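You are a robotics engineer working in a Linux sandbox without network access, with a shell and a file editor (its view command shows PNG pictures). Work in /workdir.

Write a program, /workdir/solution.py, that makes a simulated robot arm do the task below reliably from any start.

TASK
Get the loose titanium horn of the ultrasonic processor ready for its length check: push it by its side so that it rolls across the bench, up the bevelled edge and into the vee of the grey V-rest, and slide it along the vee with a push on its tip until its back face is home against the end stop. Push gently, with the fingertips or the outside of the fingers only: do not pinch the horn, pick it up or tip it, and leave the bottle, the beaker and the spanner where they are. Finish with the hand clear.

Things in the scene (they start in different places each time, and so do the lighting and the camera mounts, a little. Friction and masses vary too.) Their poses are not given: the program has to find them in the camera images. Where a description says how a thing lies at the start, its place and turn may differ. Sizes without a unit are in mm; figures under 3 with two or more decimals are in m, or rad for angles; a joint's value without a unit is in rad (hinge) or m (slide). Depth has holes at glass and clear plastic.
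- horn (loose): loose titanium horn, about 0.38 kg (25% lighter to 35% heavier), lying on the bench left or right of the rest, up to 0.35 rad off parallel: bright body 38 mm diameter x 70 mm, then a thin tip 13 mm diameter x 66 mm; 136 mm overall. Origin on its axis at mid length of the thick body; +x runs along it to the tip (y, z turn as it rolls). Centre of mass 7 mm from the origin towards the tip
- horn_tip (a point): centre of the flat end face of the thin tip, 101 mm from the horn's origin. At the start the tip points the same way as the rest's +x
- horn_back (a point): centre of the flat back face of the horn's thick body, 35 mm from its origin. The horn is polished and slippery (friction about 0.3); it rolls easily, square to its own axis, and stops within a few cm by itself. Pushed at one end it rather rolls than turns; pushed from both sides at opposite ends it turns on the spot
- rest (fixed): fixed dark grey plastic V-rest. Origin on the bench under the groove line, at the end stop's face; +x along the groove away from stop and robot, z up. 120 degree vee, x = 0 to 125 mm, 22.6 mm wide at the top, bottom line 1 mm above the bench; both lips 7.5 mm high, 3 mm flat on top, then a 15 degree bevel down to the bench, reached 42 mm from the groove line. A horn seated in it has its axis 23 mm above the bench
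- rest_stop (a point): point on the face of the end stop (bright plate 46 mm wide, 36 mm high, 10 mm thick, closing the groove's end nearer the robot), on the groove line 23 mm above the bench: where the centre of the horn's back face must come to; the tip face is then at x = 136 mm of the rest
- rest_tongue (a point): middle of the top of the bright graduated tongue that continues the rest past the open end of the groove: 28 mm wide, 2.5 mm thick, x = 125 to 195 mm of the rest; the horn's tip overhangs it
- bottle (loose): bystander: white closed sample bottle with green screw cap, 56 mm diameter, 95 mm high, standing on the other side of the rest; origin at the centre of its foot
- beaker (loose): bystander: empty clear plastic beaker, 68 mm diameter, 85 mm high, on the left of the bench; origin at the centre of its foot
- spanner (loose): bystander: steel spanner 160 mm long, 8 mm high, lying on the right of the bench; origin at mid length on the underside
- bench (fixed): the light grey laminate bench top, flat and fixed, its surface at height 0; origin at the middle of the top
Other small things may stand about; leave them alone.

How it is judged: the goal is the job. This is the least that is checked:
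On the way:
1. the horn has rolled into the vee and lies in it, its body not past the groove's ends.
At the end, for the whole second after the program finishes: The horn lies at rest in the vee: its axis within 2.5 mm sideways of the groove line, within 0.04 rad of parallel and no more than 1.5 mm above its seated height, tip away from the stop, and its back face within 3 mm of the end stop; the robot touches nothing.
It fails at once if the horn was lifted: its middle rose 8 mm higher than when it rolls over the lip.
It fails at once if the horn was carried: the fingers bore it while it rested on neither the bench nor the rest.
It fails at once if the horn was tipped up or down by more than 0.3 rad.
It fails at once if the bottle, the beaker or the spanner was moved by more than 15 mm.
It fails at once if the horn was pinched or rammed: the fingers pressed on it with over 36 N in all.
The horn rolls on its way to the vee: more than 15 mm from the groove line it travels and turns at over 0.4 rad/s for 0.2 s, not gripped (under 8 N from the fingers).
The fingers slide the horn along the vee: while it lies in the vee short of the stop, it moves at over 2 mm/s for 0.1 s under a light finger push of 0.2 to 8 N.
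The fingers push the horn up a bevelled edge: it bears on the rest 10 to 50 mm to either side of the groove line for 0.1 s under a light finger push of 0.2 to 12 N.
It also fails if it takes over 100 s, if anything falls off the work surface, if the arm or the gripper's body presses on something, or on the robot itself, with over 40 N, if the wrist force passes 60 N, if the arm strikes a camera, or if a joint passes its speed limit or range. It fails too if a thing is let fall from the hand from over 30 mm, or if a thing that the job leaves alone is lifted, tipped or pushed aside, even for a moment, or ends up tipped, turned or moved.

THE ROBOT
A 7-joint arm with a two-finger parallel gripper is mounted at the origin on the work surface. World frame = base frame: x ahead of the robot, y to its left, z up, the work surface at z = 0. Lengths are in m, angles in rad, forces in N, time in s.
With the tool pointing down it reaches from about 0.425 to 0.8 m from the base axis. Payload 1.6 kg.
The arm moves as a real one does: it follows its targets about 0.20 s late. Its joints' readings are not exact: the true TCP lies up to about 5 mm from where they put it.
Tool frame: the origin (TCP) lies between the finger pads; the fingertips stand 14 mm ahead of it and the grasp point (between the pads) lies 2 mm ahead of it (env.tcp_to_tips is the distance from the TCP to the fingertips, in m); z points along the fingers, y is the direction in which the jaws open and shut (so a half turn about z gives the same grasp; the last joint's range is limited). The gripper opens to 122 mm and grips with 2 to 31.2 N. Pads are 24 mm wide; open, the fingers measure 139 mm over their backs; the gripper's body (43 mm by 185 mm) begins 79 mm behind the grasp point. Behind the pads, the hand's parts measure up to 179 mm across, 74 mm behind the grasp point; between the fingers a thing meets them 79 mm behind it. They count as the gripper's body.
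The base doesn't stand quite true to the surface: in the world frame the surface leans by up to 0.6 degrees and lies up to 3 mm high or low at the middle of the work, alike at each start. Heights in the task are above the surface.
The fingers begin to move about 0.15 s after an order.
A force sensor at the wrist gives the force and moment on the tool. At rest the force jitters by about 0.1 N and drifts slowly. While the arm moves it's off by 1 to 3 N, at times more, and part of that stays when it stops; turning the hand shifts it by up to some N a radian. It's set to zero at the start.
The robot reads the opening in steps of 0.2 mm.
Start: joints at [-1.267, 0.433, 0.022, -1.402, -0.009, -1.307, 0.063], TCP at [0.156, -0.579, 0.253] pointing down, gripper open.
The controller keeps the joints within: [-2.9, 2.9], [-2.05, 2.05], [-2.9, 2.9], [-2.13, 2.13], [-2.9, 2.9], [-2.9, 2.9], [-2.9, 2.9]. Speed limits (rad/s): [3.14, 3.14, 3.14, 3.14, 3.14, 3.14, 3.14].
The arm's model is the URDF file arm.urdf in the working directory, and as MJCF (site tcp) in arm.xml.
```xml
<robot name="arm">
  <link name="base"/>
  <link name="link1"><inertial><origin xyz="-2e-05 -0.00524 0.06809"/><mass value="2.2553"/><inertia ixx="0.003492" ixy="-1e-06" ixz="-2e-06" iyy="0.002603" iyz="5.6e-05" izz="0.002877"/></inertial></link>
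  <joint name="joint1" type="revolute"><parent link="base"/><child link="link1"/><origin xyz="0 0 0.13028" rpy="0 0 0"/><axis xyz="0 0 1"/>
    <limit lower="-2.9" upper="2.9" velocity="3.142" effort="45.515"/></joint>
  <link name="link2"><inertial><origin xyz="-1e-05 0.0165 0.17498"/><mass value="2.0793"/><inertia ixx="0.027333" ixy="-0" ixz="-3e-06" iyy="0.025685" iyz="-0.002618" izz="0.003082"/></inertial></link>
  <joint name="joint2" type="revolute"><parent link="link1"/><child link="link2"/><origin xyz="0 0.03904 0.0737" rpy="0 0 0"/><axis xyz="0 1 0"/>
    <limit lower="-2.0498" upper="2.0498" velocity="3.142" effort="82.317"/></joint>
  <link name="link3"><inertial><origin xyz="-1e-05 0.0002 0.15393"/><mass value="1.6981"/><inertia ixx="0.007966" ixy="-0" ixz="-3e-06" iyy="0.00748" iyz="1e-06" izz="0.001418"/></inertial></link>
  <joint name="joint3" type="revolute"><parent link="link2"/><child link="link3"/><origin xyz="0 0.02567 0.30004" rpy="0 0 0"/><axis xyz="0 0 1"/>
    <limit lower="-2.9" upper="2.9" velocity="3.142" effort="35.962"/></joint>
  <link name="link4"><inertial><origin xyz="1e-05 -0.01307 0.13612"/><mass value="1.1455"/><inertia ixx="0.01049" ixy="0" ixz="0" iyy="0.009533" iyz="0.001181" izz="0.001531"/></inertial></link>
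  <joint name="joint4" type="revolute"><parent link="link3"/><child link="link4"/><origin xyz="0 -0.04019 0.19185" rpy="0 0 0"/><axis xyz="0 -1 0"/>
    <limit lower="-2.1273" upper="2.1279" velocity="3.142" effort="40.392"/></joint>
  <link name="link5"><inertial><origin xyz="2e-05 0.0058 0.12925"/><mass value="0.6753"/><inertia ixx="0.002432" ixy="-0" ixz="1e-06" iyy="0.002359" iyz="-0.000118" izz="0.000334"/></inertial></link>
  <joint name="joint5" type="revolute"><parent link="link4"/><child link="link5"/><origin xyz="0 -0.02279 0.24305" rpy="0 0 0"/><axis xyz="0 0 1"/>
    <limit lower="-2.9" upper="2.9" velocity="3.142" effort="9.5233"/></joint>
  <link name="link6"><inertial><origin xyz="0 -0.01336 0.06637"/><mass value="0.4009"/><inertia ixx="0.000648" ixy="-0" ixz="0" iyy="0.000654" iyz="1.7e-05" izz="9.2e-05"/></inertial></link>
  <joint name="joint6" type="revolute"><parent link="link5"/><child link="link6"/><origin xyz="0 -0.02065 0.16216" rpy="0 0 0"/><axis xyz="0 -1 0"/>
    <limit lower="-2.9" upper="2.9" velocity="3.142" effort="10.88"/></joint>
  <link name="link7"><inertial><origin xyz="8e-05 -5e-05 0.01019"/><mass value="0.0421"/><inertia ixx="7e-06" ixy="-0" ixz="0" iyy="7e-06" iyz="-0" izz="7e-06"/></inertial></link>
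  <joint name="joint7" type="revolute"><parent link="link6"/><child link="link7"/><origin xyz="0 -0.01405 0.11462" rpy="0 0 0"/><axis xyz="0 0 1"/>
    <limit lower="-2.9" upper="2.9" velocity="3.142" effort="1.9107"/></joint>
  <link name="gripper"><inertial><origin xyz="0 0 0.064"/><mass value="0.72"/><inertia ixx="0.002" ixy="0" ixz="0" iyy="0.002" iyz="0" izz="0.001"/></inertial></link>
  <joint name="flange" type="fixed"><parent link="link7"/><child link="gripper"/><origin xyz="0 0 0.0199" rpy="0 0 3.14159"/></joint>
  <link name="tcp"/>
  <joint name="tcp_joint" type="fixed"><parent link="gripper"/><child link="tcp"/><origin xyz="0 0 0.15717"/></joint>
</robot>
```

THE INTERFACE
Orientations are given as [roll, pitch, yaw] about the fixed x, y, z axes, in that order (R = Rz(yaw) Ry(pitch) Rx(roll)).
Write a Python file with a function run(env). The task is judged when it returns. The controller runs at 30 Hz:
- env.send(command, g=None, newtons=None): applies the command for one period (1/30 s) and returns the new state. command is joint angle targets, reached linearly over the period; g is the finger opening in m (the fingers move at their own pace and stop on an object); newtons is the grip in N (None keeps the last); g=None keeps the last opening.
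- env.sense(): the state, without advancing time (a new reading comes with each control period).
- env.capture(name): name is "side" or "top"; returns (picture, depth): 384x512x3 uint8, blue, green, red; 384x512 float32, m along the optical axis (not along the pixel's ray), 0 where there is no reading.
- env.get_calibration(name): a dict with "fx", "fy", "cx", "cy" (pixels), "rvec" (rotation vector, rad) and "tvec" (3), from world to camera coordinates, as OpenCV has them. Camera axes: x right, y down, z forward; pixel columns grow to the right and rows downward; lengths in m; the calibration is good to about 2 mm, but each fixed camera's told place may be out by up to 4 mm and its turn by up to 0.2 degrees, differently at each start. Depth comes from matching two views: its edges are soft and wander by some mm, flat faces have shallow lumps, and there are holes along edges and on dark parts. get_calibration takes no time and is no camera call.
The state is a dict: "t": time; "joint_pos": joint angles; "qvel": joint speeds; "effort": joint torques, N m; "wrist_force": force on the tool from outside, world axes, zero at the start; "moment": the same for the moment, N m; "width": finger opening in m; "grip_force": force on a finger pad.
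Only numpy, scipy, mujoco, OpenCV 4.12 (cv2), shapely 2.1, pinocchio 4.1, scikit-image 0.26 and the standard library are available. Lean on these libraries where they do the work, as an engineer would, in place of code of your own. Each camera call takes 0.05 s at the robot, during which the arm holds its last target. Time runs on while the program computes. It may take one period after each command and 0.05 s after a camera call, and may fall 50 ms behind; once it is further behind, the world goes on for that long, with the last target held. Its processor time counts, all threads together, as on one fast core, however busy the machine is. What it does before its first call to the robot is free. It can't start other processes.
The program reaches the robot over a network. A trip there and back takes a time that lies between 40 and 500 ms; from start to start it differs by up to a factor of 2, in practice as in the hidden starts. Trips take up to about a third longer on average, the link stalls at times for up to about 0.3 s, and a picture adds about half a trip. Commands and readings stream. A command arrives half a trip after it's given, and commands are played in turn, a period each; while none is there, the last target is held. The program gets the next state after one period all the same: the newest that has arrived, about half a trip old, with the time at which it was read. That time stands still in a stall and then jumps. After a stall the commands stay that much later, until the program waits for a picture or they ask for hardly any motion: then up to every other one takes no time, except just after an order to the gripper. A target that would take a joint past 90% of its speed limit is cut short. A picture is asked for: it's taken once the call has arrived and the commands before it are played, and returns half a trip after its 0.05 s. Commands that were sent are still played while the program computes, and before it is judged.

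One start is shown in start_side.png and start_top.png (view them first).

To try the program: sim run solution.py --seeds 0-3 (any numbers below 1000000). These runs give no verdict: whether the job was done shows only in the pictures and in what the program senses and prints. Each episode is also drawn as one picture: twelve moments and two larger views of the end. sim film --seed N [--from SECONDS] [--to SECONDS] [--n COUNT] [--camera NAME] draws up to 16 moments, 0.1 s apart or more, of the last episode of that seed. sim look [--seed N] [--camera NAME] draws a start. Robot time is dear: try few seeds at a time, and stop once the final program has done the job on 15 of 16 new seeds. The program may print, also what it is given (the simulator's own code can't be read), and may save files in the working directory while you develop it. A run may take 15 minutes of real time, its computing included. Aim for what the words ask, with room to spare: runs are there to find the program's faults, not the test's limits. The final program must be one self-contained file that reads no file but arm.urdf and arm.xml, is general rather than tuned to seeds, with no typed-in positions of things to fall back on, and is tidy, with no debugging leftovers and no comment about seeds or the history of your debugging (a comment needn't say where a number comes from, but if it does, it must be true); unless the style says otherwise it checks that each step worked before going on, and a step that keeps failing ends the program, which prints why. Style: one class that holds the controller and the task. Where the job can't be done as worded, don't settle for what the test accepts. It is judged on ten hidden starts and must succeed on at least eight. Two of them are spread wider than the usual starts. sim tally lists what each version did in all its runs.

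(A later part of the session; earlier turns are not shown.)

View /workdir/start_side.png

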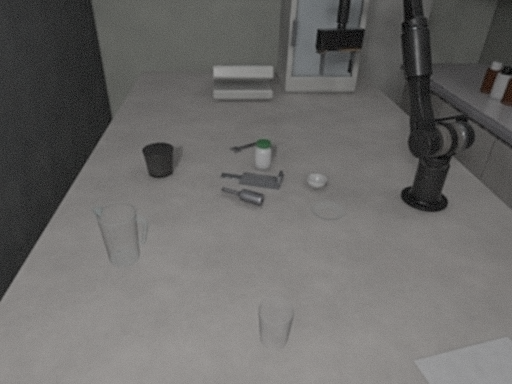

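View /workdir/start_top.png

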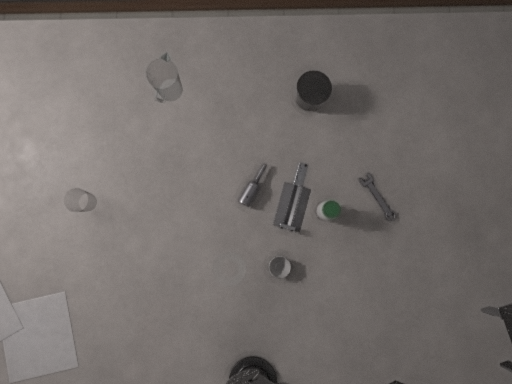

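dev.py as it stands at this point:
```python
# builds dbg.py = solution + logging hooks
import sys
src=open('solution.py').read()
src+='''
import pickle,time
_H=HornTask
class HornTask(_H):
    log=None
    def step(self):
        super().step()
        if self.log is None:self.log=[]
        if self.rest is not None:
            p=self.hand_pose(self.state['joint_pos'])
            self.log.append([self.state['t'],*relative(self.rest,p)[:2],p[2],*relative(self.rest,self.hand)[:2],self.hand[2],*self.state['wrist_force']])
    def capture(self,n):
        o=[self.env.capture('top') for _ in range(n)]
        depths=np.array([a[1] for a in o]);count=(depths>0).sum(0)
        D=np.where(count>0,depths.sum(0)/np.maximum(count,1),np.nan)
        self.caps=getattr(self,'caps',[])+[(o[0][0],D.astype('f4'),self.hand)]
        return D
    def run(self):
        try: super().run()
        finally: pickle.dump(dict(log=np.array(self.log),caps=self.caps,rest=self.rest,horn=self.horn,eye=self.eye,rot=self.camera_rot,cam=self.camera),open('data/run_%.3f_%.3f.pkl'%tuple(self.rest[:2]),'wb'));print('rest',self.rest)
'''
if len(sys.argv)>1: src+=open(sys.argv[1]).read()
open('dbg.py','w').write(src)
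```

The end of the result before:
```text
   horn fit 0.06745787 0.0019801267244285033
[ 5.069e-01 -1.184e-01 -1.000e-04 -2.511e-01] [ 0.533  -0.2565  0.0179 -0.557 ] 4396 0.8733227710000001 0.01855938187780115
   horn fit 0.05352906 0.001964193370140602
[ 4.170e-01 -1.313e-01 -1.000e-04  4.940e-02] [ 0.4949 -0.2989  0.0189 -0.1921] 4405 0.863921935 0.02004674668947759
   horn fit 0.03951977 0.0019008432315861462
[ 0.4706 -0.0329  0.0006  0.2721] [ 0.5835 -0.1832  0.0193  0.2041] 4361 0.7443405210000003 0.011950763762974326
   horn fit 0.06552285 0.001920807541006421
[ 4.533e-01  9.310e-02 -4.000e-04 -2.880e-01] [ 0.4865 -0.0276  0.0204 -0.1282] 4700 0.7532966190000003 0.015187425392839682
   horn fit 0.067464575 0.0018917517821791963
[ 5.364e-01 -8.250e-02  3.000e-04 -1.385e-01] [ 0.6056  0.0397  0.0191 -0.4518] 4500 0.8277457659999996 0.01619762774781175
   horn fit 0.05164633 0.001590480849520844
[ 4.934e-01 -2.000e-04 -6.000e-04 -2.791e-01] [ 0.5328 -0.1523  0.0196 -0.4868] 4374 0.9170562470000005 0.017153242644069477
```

```bash
cd /workdir; python3 dev.py touch.py; sim run dbg.py --seeds 0-2
```

```text
seed 0: ran (50.89 s, 1.25 s of it while the program computed)
  peaks (forces smoothed over 0.04 s; joint_speed as a share of its limit): {'wrist_N': 8.99, 'joint_speed': 0.48}
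  printed:
       horn fit 0.06407894 0.0019475405117157353
       hand fit [ 4.83710599  2.28250713 -1.19732682] 0.0021730179561971763 0.0009524747572548965 5.2917
    TOUCH tongue (2.5 expected) True 4.532068401040188
     13.5 s: horn 31.1 mm from the stop, -106.0 mm from the groove line, 20.2 mm high, 0.159 rad off parallel
       turn end (np.float64(0.06613926574527557), np.float64(-0.1060331633119692), np.float64(0.0)) [-1.12202636 -3.51047302  0.30705561]
       horn fit 0.054925527 0.002305997864027729
     22.7 s: horn 31.0 mm from the stop, -105.9 mm from the groove line, 19.8 mm high, 0.031 rad off parallel
       horn fit 0.08720496 0.0022193150201418785
     36.3 s: horn 27.6 mm from the stop, 0.7 mm from the groove line, 23.1 mm high, -0.022 rad off parallel
       felt True 2.310414989166877 [ 5.17470171 -1.15807266 -1.21397867]
       horn fit 0.09027286 0.0024283908569776203
     49.4 s: horn 0.8 mm from the stop, 1.3 mm from the groove line, 22.4 mm high, -0.024 rad off parallel
    Done: the horn lies in the vee against the stop.
    rest [ 4.53554564e-01  9.30888536e-02 -3.11054441e-04 -2.89070637e-01]
seed 1: ran (53.5 s, 1.17 s of it while the program computed)
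  peaks (forces smoothed over 0.04 s; joint_speed as a share of its limit): {'wrist_N': 7.8, 'joint_speed': 0.47}
  printed:
       horn fit 0.038488943 0.0018719275246730437
       hand fit [-1.10745177  6.46831742 -3.97040082] 0.0049207664345154445 0.0009633067897122904 4.6417
    TOUCH tongue (2.5 expected) True 2.19685246950186
     13.4 s: horn 32.9 mm from the stop, -175.7 mm from the groove line, 19.3 mm high, -0.066 rad off parallel
       turn end (np.float64(0.06787240651636044), np.float64(-0.17570803402295673), np.float64(0.0)) [-0.69888083 -0.59244531  0.14336455]
       horn fit 0.04387187 0.002262721898802634
     23.1 s: horn 32.1 mm from the stop, -171.1 mm from the groove line, 19.3 mm high, 0.012 rad off parallel
       horn fit 0.07526795 0.00220523262710081
     38.4 s: horn 34.3 mm from the stop, -0.2 mm from the groove line, 22.3 mm high, 0.026 rad off parallel
       felt True 1.7671072588974004 [ 5.26661217  0.2422048  -0.7847196 ]
       horn fit 0.099256605 0.002360727304447954
     52.0 s: horn 0.8 mm from the stop, -0.4 mm from the groove line, 23.4 mm high, 0.012 rad off parallel
    Done: the horn lies in the vee against the stop.
    rest [ 0.47073052 -0.03305414  0.00057743  0.27594147]
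seed 2: ran (51.56 s, 1.12 s of it while the program computed)
  peaks (forces smoothed over 0.04 s; joint_speed as a share of its limit): {'wrist_N': 8.42, 'joint_speed': 0.48}
  printed:
       horn fit 0.06039759 0.001985132070804991
       hand fit [6.16156936 1.84541291 0.40860549] -0.0058308411937002536 0.0015474947511218808 4.4667
    TOUCH tongue (2.5 expected) True 4.7518903297320465
     12.9 s: horn 23.9 mm from the stop, -127.5 mm from the groove line, 17.7 mm high, -0.308 rad off parallel
       turn end (np.float64(0.05894054839555572), np.float64(-0.12751642060956997), np.float64(0.0)) [-0.59836532  0.34976322 -0.23597669]
       horn fit 0.06067873 0.0019799915495240265
     23.0 s: horn 23.6 mm from the stop, -125.9 mm from the groove line, 18.2 mm high, -0.023 rad off parallel
       horn fit 0.08827469 0.002106812455732377
     36.8 s: horn 24.6 mm from the stop, -0.2 mm from the groove line, 23.0 mm high, 0.003 rad off parallel
       felt True 0.3448849133672119 [ 5.21557872 -1.29348796 -1.3730847 ]
       horn fit 0.10703304 0.002199356176132657
     50.1 s: horn 0.3 mm from the stop, -0.5 mm from the groove line, 22.9 mm high, 0.008 rad off parallel
    Done: the horn lies in the vee against the stop.
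    rest [ 5.07321511e-01 -1.18609712e-01 -4.13339490e-05 -2.47879583e-01]
seed 0 drawn, picture: /workdir/pics/film_10_0.png
seed 1 drawn, picture: /workdir/pics/film_10_1.png
seed 2 drawn, picture: /workdir/pics/film_10_2.png
3 run
```

View /workdir/pics/film_10_0.png

```bash
cd /workdir; cat > pl.py <<'E'
import pickle,sys,numpy as np,cv2
rows=[]
for f in sys.argv[1:]:
    L=pickle.load(open(f,'rb'))['log'];im=np.full((420,1800,3),255,'u1');T=L[-1,0]
    def line(y,lo,hi,top,c):
        cv2.polylines(im,[np.c_[L[:,0]/T*1790,top+200-np.clip((y-lo)/(hi-lo),0,1)*200].astype('i4')],False,c)
    for v in (0,10,20):line(L[:,0]*0+v,0,30,0,(220,220,220))
    for v in (-5,0,5):line(L[:,0]*0+v,-10,10,210,(220,220,220))
    for t in range(0,int(T),5):cv2.putText(im,str(t),(int(t/T*1790),415),0,.4,(0,0,0))
    line(L[:,3]*1e3,0,30,0,(0,0,0));line(L[:,2]*1e3,-200,200,0,(0,160,0));line(L[:,1]*1e3,0,200,0,(0,0,255))
    for i,c in enumerate([(0,0,255),(0,160,0),(255,0,0)]):line(L[:,7+i],-10,10,210,c)
    rows.append(im)
cv2.imwrite('a.png',np.vstack(rows))
E
ls data/run*; python3 pl.py data/run_*
```

View /workdir/a.png

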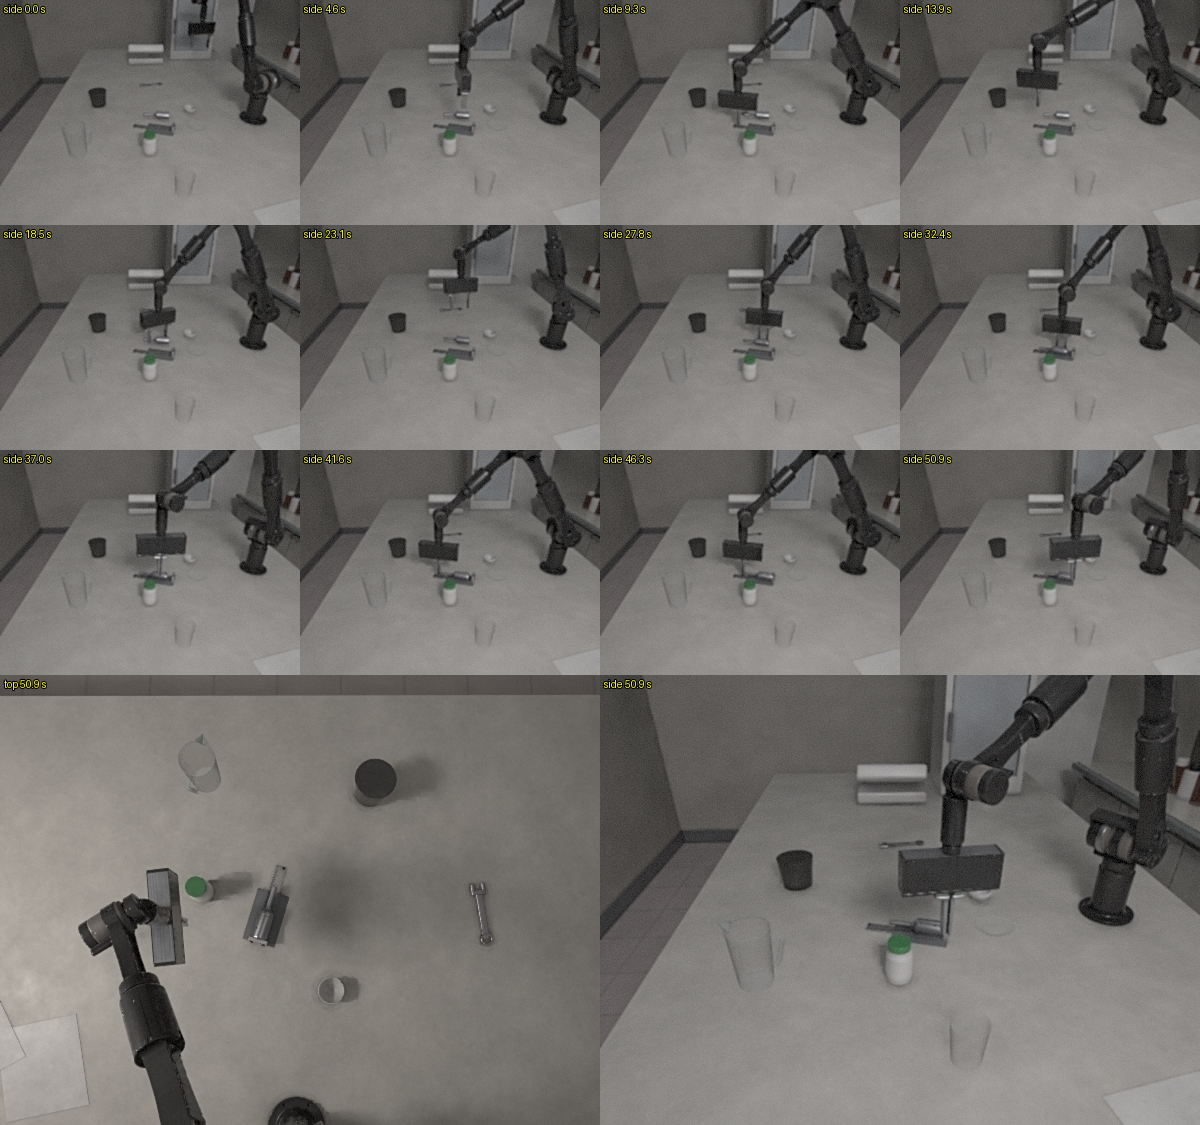

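```text
data/run_0.454_0.093.pkl
data/run_0.471_-0.033.pkl
data/run_0.507_-0.119.pkl
```

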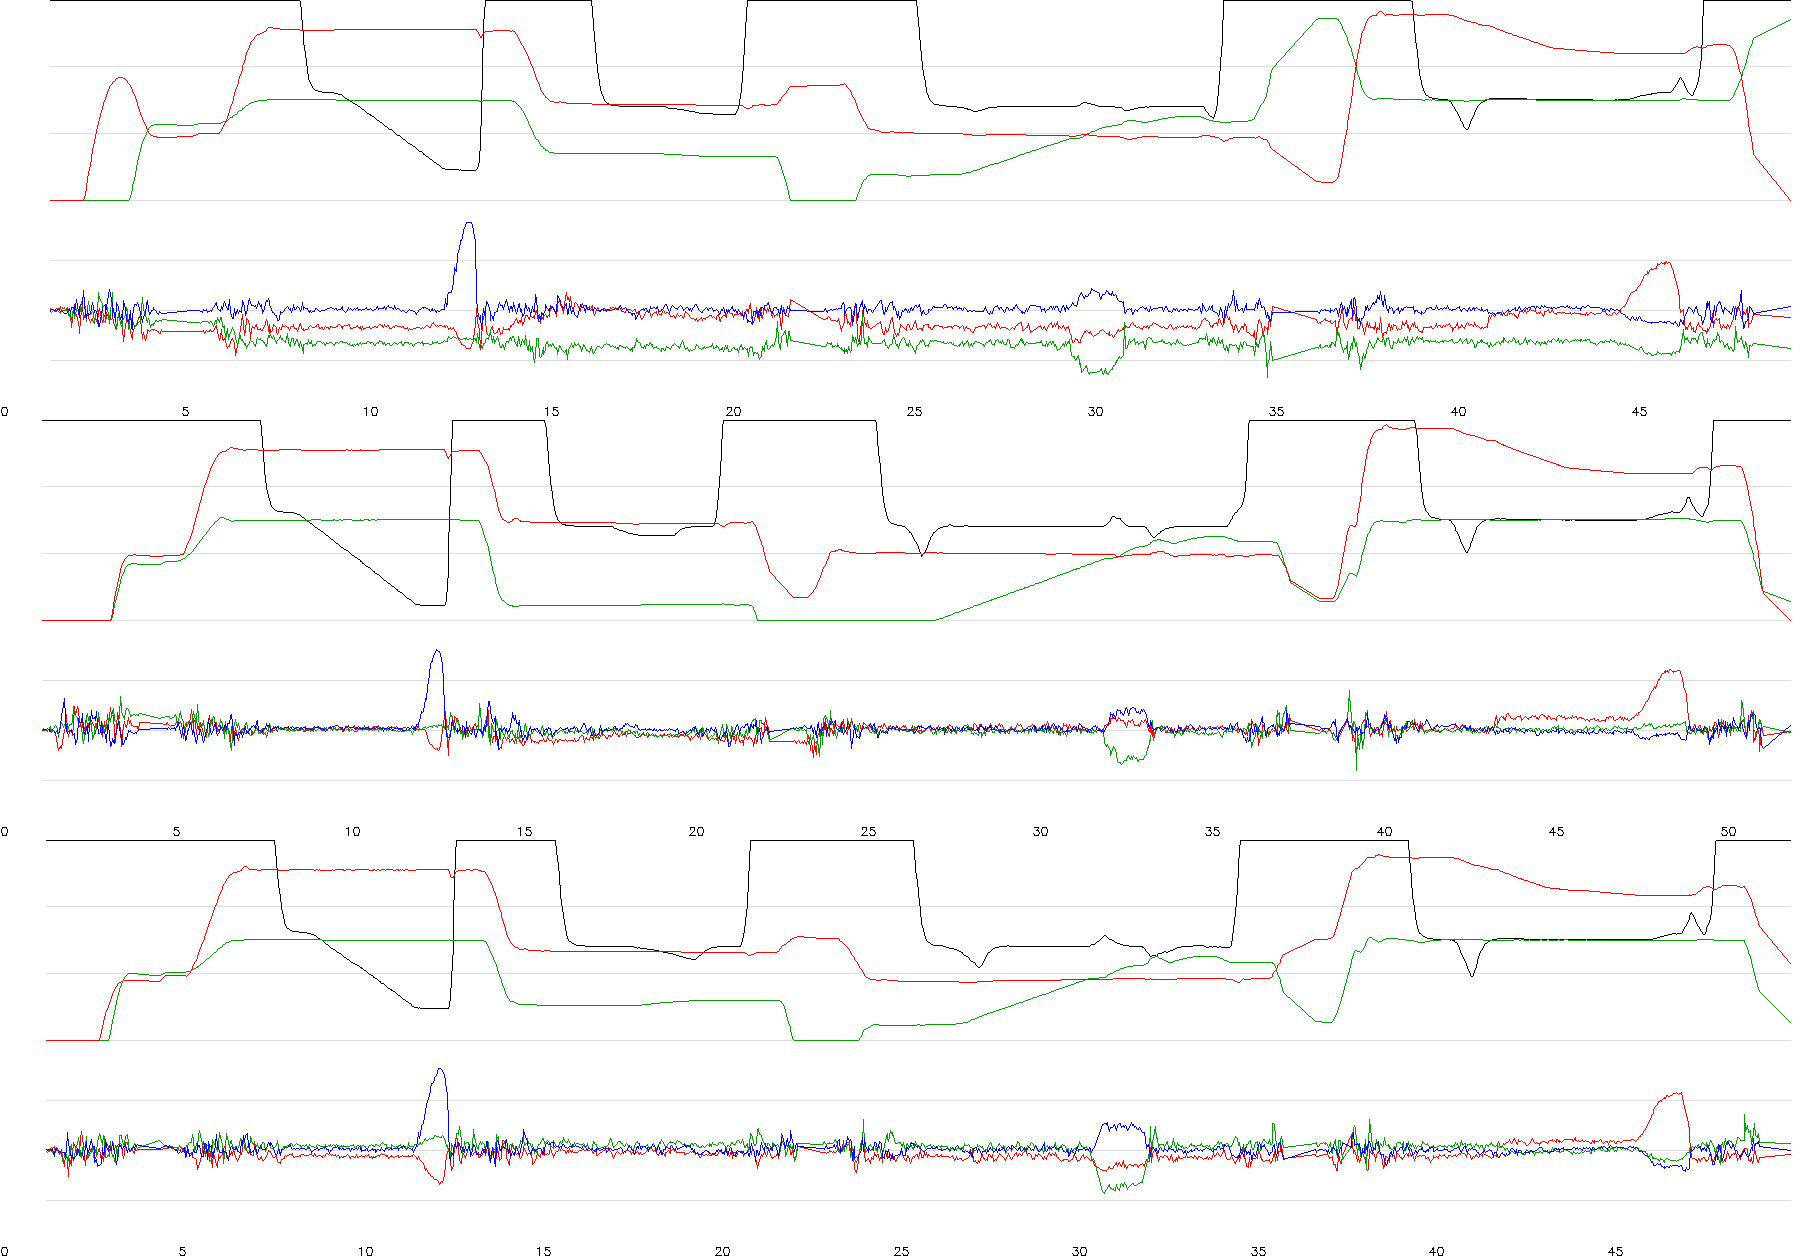

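```bash
cd /workdir; cat > dot.py <<'E'
import pickle,sys,numpy as np,cv2
rows=[]
for f in sys.argv[1:]:
    o=pickle.load(open(f,'rb'));c=o['cam'];r=o['rest'];L=o['log']
    a,b=np.mgrid[.2:-.03:-.0005,.22:-.22:-.0005];cs,sn=np.cos(r[3]),np.sin(r[3])
    P=np.dstack([r[0]+cs*a-sn*b,r[1]+sn*a+cs*b,a*0+.03]);q=(P-o['eye'])@o['rot'].T
    uv=(q[...,:2]/q[...,2:]*c['fx']+[c['cx'],c['cy']]).astype('f4')
    ims=[np.clip(cv2.remap(k[0],uv,None,cv2.INTER_CUBIC)*1.5,0,255).astype('u1') for k in o['caps']]
    rows.append(np.hstack([ims[0],ims[-2][:,300:580],ims[-1][:,300:580]]))
    low=L[(L[:,3]<.02)&(L[:,1]<.1)&(abs(L[:,2]-L[:,5])>.002)]
    F=np.c_[cs*low[:,7]+sn*low[:,8],-sn*low[:,7]+cs*low[:,8],low[:,9]];y=abs(low[:,2])
    z=np.median(F[y>.08],0);print(f,z.round(2),[(lo,(np.mean(F[(y>lo/1e3)&(y<lo/1e3+.008)],0)-z).round(1).tolist()) for lo in (72,64,56,48,40)])
cv2.imwrite('a.png',np.vstack(rows))
E
python3 dot.py data/run_*
```

View /workdir/a.png

```text
data/run_0.454_0.093.pkl [-0.73 -3.74  0.08] [(72, [-0.5, -1.5, 0.7]), (64, [0.4, -2.6, 1.4]), (56, [0.1, -2.9, 1.7]), (48, [0.1, -2.4, 1.4]), (40, [0.1, 0.1, 0.1])]
data/run_0.471_-0.033.pkl [ 0.16 -0.13  0.08] [(72, [0.1, -1.7, 0.8]), (64, [-0.2, -3.2, 1.7]), (56, [-0.2, -2.7, 2.0]), (48, [-0.4, -2.9, 1.8]), (40, [-0.2, 0.0, -0.0])]
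data/run_0.507_-0.119.pkl [-0.65  0.15  0.08] [(72, [-0.4, -1.7, 0.4]), (64, [-0.2, -4.2, 2.2]), (56, [0.2, -4.1, 2.3]), (48, [-0.0, -3.7, 2.0]), (40, [-0.2, -0.0, -0.0])]
```

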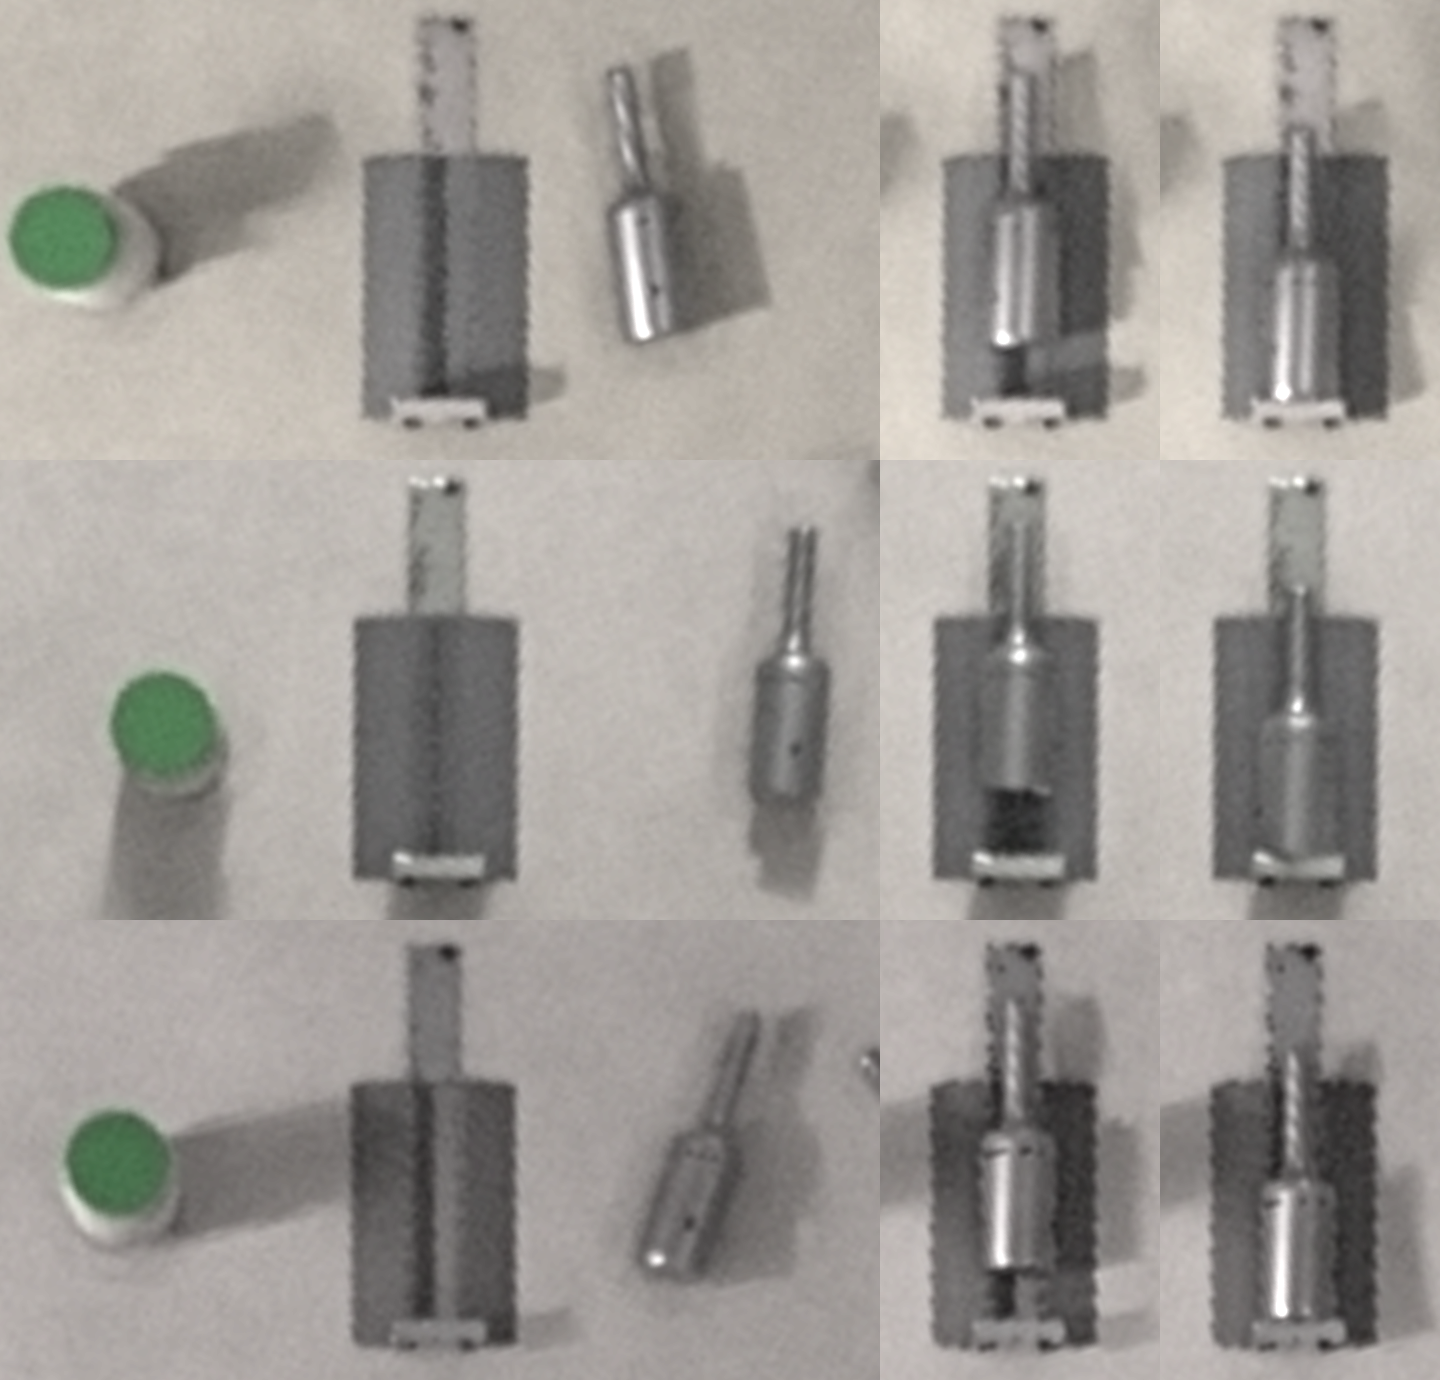

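```bash
cd /workdir; rm data/run_*; cat > back.py <<'E'
_H2=HornTask
class HornTask(_H2):
    def roll_in(self):
        x, y, skew = relative(self.rest, self.horn)
        side = np.sign(y)
        reach = side * (BODY_R + FINGER_THICK)
        def behind(horn_y):
            return compose(self.rest, x + .005 + (y - horn_y) * np.tan(skew), horn_y + reach, np.pi/2, z=PUSH_Z)
        start, lip, end = behind(y + side * STANDOFF), behind(side * 0.02), behind(side * 0.002)
        flip = self.lower_fingers(start, end, 0.0)
        self.move(lip + flip, 0.025, ramp=0.6)
        self.move(end + flip, 0.012)
        self.settle()
        self.move(behind(side * 0.012) + flip, 0.03)
        self.look(compose(self.rest, x))
E
python3 dev.py back.py; sim run dbg.py --seeds 0,2; python3 dot.py data/run_*
```

View /workdir/a.png

```text
seed 0: ran (44.48 s, 1.18 s of it while the program computed)
  peaks (forces smoothed over 0.04 s; joint_speed as a share of its limit): {'wrist_N': 6.51, 'joint_speed': 0.51}
  printed:
       horn fit 0.06407894 0.0019475405117157353
       hand fit [ 4.83710599  2.28250713 -1.19732682] 0.0021730179561971763 0.0009524747572548965 5.2917
      5.3 s: horn 31.1 mm from the stop, -106.0 mm from the groove line, 20.2 mm high, 0.159 rad off parallel
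       turn end (np.float64(0.06613926574527557), np.float64(-0.1060331633119692), np.float64(0.0)) [ 0.02643299  0.04608856 -0.15636573]
       horn fit 0.050066948 0.0022623900598854048
     15.3 s: horn 31.5 mm from the stop, -105.0 mm from the groove line, 20.2 mm high, 0.015 rad off parallel
       horn fit 0.10170761 0.002491511975227442
     29.2 s: horn 30.3 mm from the stop, 0.6 mm from the groove line, 23.1 mm high, -0.014 rad off parallel
       felt True 2.280694960694364 [ 5.70649266 -0.84149762 -1.39349952]
       horn fit 0.08922371 0.002434747699342474
     43.0 s: horn 0.8 mm from the stop, 0.6 mm from the groove line, 23.0 mm high, -0.003 rad off parallel
    Done: the horn lies in the vee against the stop.
    rest [ 4.53554564e-01  9.30888536e-02 -3.11054441e-04 -2.89070637e-01]
seed 2: ran (43.14 s, 1.28 s of it while the program computed)
  peaks (forces smoothed over 0.04 s; joint_speed as a share of its limit): {'wrist_N': 8.8, 'joint_speed': 0.48}
  printed:
       horn fit 0.06039759 0.001985132070804991
       hand fit [6.16156936 1.84541291 0.40860549] -0.0058308411937002536 0.0015474947511218808 4.4667
      4.5 s: horn 23.9 mm from the stop, -127.5 mm from the groove line, 17.7 mm high, -0.308 rad off parallel
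       turn end (np.float64(0.05894054839555572), np.float64(-0.12751642060956997), np.float64(0.0)) [-0.41127359  0.42238136 -0.21530923]
       horn fit 0.053099588 0.0019765045785341447
     14.6 s: horn 23.7 mm from the stop, -125.9 mm from the groove line, 18.6 mm high, -0.005 rad off parallel
       horn fit 0.09204829 0.002163310271965126
     28.1 s: horn 25.4 mm from the stop, -0.3 mm from the groove line, 23.3 mm high, 0.016 rad off parallel
       felt True 0.3421600304624531 [ 5.57673066 -1.1726279  -1.3523925 ]
       horn fit 0.10095427 0.002263712943703035
     41.7 s: horn -0.1 mm from the stop, -1.0 mm from the groove line, 23.2 mm high, 0.018 rad off parallel
    Done: the horn lies in the vee against the stop.
    rest [ 5.07321511e-01 -1.18609712e-01 -4.13339490e-05 -2.47879583e-01]
seed 0 drawn, picture: /workdir/pics/film_12_0.png
seed 2 drawn, picture: /workdir/pics/film_12_2.png
2 run
data/run_0.454_0.093.pkl [-1.56 -1.2  -0.03] [(72, [-0.5, -1.1, 0.7]), (64, [-0.2, -1.7, 1.0]), (56, [0.0, -2.8, 1.7]), (48, [-0.1, -2.6, 1.7]), (40, [-0.1, -0.1, -0.1])]
data/run_0.507_-0.119.pkl [-0.1   0.25  0.01] [(72, [0.2, -0.5, 0.2]), (64, [0.0, -2.4, 1.5]), (56, [-0.4, -5.7, 5.6]), (48, [-0.3, -6.0, 6.0]), (40, [-0.2, -4.9, 4.3])]
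```

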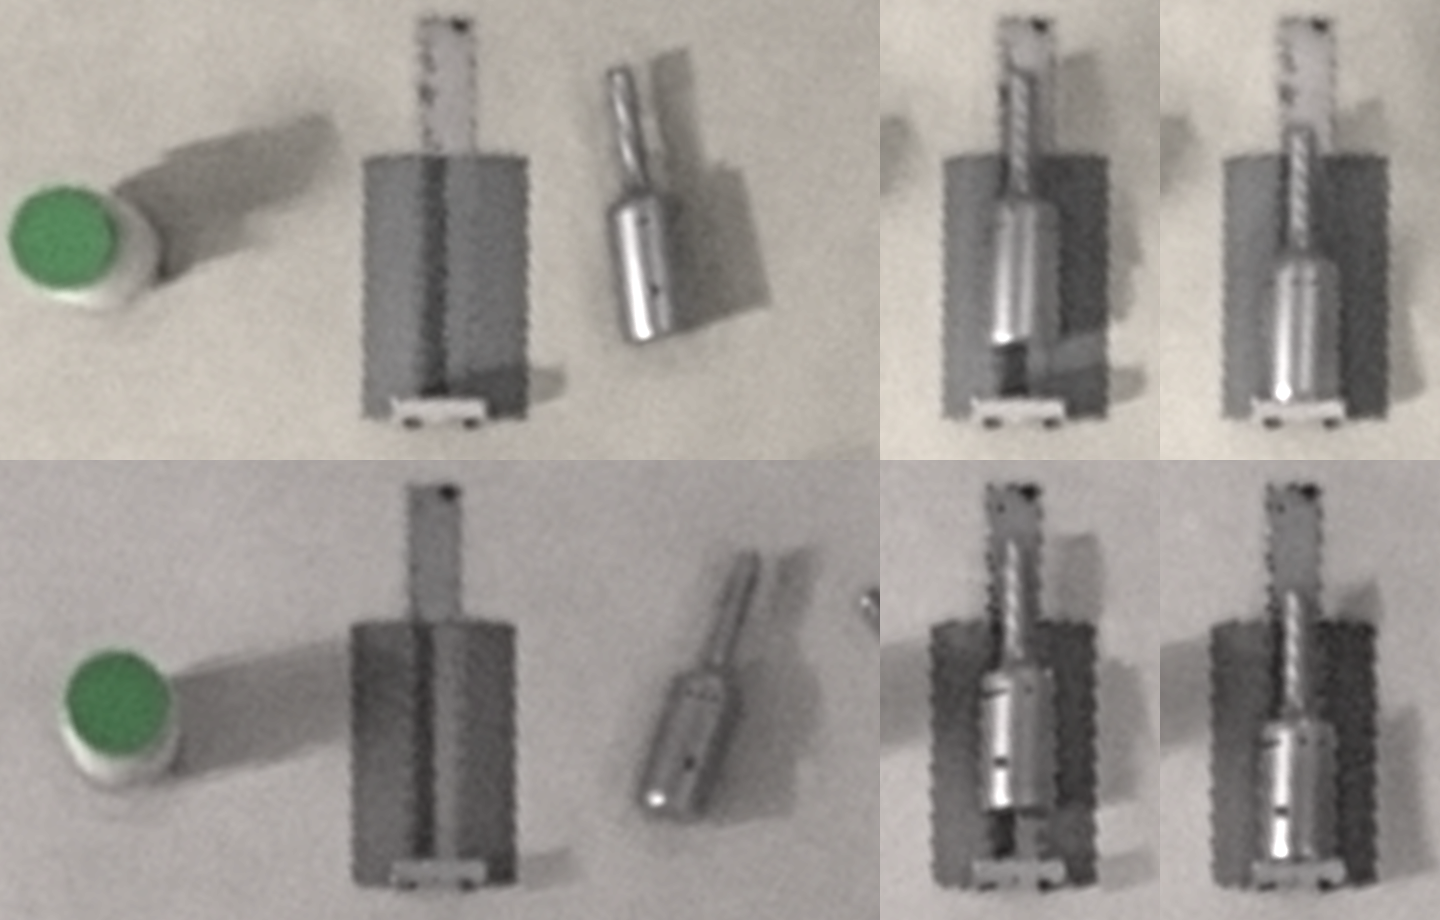

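```bash
cd /workdir; cat > ts.py <<'E'
import pickle,sys,numpy as np
np.set_printoptions(precision=1,suppress=True,linewidth=200)
for f in sys.argv[1:]:
    o=pickle.load(open(f,'rb'));r=o['rest'];L=o['log'];cs,sn=np.cos(r[3]),np.sin(r[3])
    low=L[(L[:,3]<.03)&(L[:,1]<.1)&(abs(L[:,2]-L[:,5])>.002)]
    F=np.c_[cs*low[:,7]+sn*low[:,8],-sn*low[:,7]+cs*low[:,8],low[:,9]];y=abs(low[:,2]);F-=np.median(F[y>.085],0);print(f)
    i=np.nonzero(y<.082)[0];i=i[i>np.nonzero(y>.085)[0][-1]]
    for k in i[:75:3]:print(round(low[k,0],2),low[k,1:7]*1e3,F[k:k+3].mean(0))
E
python3 ts.py data/run_*; sim film --seed 2 --from 21.5 --to 25 --n 12 --camera side
```

```text
data/run_0.454_0.093.pkl
21.62 [ 70.7 -81.4  14.   70.5 -69.9  14. ] [-0.2  0.3 -0.1]
21.74 [ 70.7 -78.2  14.   70.5 -67.4  14. ] [ 0.   0.4 -0. ]
21.83 [ 70.6 -75.9  14.   70.5 -64.9  14. ] [0.1 0.1 0.5]
21.93 [ 70.3 -74.1  14.   70.4 -62.5  14. ] [-0.5 -1.3  1. ]
22.04 [ 70.4 -74.1  14.   70.4 -60.   14. ] [-0.8 -1.9  0.9]
22.14 [ 71.2 -73.5  14.2  70.4 -57.5  14. ] [-0.7 -1.9  0.9]
22.15 [ 71.2 -73.4  14.2  70.3 -55.   14. ] [-0.9 -1.9  0.8]
22.15 [ 71.2 -73.4  14.2  70.3 -52.7  14. ] [-0.4 -1.7  0.9]
22.42 [ 71.7 -64.1  14.5  70.3 -50.8  14. ] [-0.1 -2.   1.3]
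22.54 [ 71.2 -61.3  14.4  70.2 -49.4  14. ] [ 0.  -2.9  1.7]
22.64 [ 71.  -60.5  14.3  70.2 -48.3  14. ] [ 0.1 -3.2  1.7]
22.73 [ 70.7 -57.9  14.2  70.2 -47.7  14. ] [-0.  -2.8  1.7]
22.83 [ 70.5 -54.9  14.1  70.2 -47.5  14. ] [ 0.2 -2.2  1.8]
22.94 [ 70.3 -52.3  14.   70.2 -47.3  14. ] [-0.3 -2.6  1.7]
23.04 [ 70.2 -50.5  14.   70.2 -46.7  14. ] [-0.  -3.   1.9]
23.11 [ 70.2 -49.6  14.   70.2 -45.7  14. ] [-0.1 -2.6  1.6]
23.23 [ 70.1 -48.   13.9  70.2 -44.6  14. ] [-0.1 -2.   1.3]
23.32 [ 70.  -46.6  13.9  70.2 -43.4  14. ] [ 0.2 -0.9  0.4]
23.53 [ 67.5 -38.3  13.4  70.1 -41.   14. ] [ 0.2  0.6 -0.2]
23.63 [ 67.4 -37.   13.5  70.1 -39.9  14. ] [-0.1  0.2 -0.2]
23.9 [ 69.5 -40.7  13.9  70.1 -36.7  14. ] [ 0.2  0.3 -0.2]
24.01 [ 70.6 -42.7  13.9  70.  -35.6  14. ] [-0.4  0.4 -0.3]
24.06 [ 71.2 -43.6  13.9  70.  -34.4  14. ] [-0.3  0.5 -0.6]
24.06 [ 71.2 -43.6  13.9  70.  -33.2  14. ] [-0.3  0.5 -0.6]
24.28 [ 70.6 -39.7  14.   70.  -32.   14. ] [0.  0.1 0.2]
data/run_0.507_-0.119.pkl
21.65 [ 64.1 -81.8  14.   64.1 -69.1  14. ] [-0.2 -0.3  0.3]
21.76 [ 64.1 -79.4  14.   64.1 -66.6  14. ] [ 0.2 -0.5  0.1]
21.87 [ 64.1 -76.6  14.   64.1 -64.1  14. ] [ 0.3 -0.6  0.2]
21.97 [ 64.1 -74.   14.   64.1 -61.6  14. ] [ 0.2 -0.5  0.2]
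22.07 [ 64.1 -72.   14.   64.1 -59.1  14. ] [ 0.2 -1.2  0.7]
22.14 [ 64.2 -70.8  14.2  64.2 -56.6  14. ] [ 0.1 -1.5  0.7]
22.27 [ 64.4 -70.   14.5  64.2 -54.2  14. ] [ 0.1 -2.   1.1]
22.37 [ 64.4 -68.6  14.9  64.2 -52.   14. ] [ 0.1 -2.5  1.3]
22.48 [ 64.3 -67.7  15.   64.2 -50.3  14. ] [-0.2 -3.4  2.4]
22.58 [ 64.5 -65.3  15.5  64.2 -49.   14. ] [-0.  -4.4  3.9]
22.68 [ 64.6 -63.1  16.   64.2 -48.1  14. ] [-0.3 -5.1  5. ]
22.78 [ 64.7 -61.3  16.3  64.2 -47.6  14. ] [-0.5 -6.   5.8]
22.88 [ 64.7 -59.4  16.6  64.2 -47.5  14. ] [-0.4 -6.   5.8]
22.98 [ 64.7 -57.8  16.6  64.2 -47.2  14. ] [-0.5 -6.1  5.9]
23.07 [ 64.7 -56.6  16.6  64.2 -46.4  14. ] [-0.4 -5.8  5.9]
23.18 [ 64.7 -55.3  16.6  64.2 -45.3  14. ] [-0.2 -5.6  5.7]
23.25 [ 64.6 -54.8  16.5  64.2 -44.2  14. ] [-0.2 -5.7  5.8]
23.37 [ 64.6 -54.3  16.5  64.2 -43.   14. ] [-0.3 -5.7  5.8]
23.46 [ 64.6 -53.6  16.5  64.2 -41.8  14. ] [-0.3 -6.1  6.1]
23.58 [ 64.5 -52.6  16.5  64.2 -40.7  14. ] [-0.1 -6.   6.1]
23.68 [ 64.5 -51.6  16.5  64.2 -39.5  14. ] [-0.1 -5.9  6.3]
23.77 [ 64.4 -50.5  16.7  64.2 -38.3  14. ] [-0.3 -6.4  6.5]
23.88 [ 64.4 -49.4  16.8  64.3 -37.1  14. ] [-0.3 -6.5  6.2]
23.93 [ 64.3 -48.8  16.8  64.3 -36.   14. ] [-0.5 -6.3  5. ]
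24.04 [ 63.7 -46.6  16.3  64.3 -34.8  14. ] [-0.1 -5.2  4.6]
picture: /workdir/pics/part_0_2.png
```

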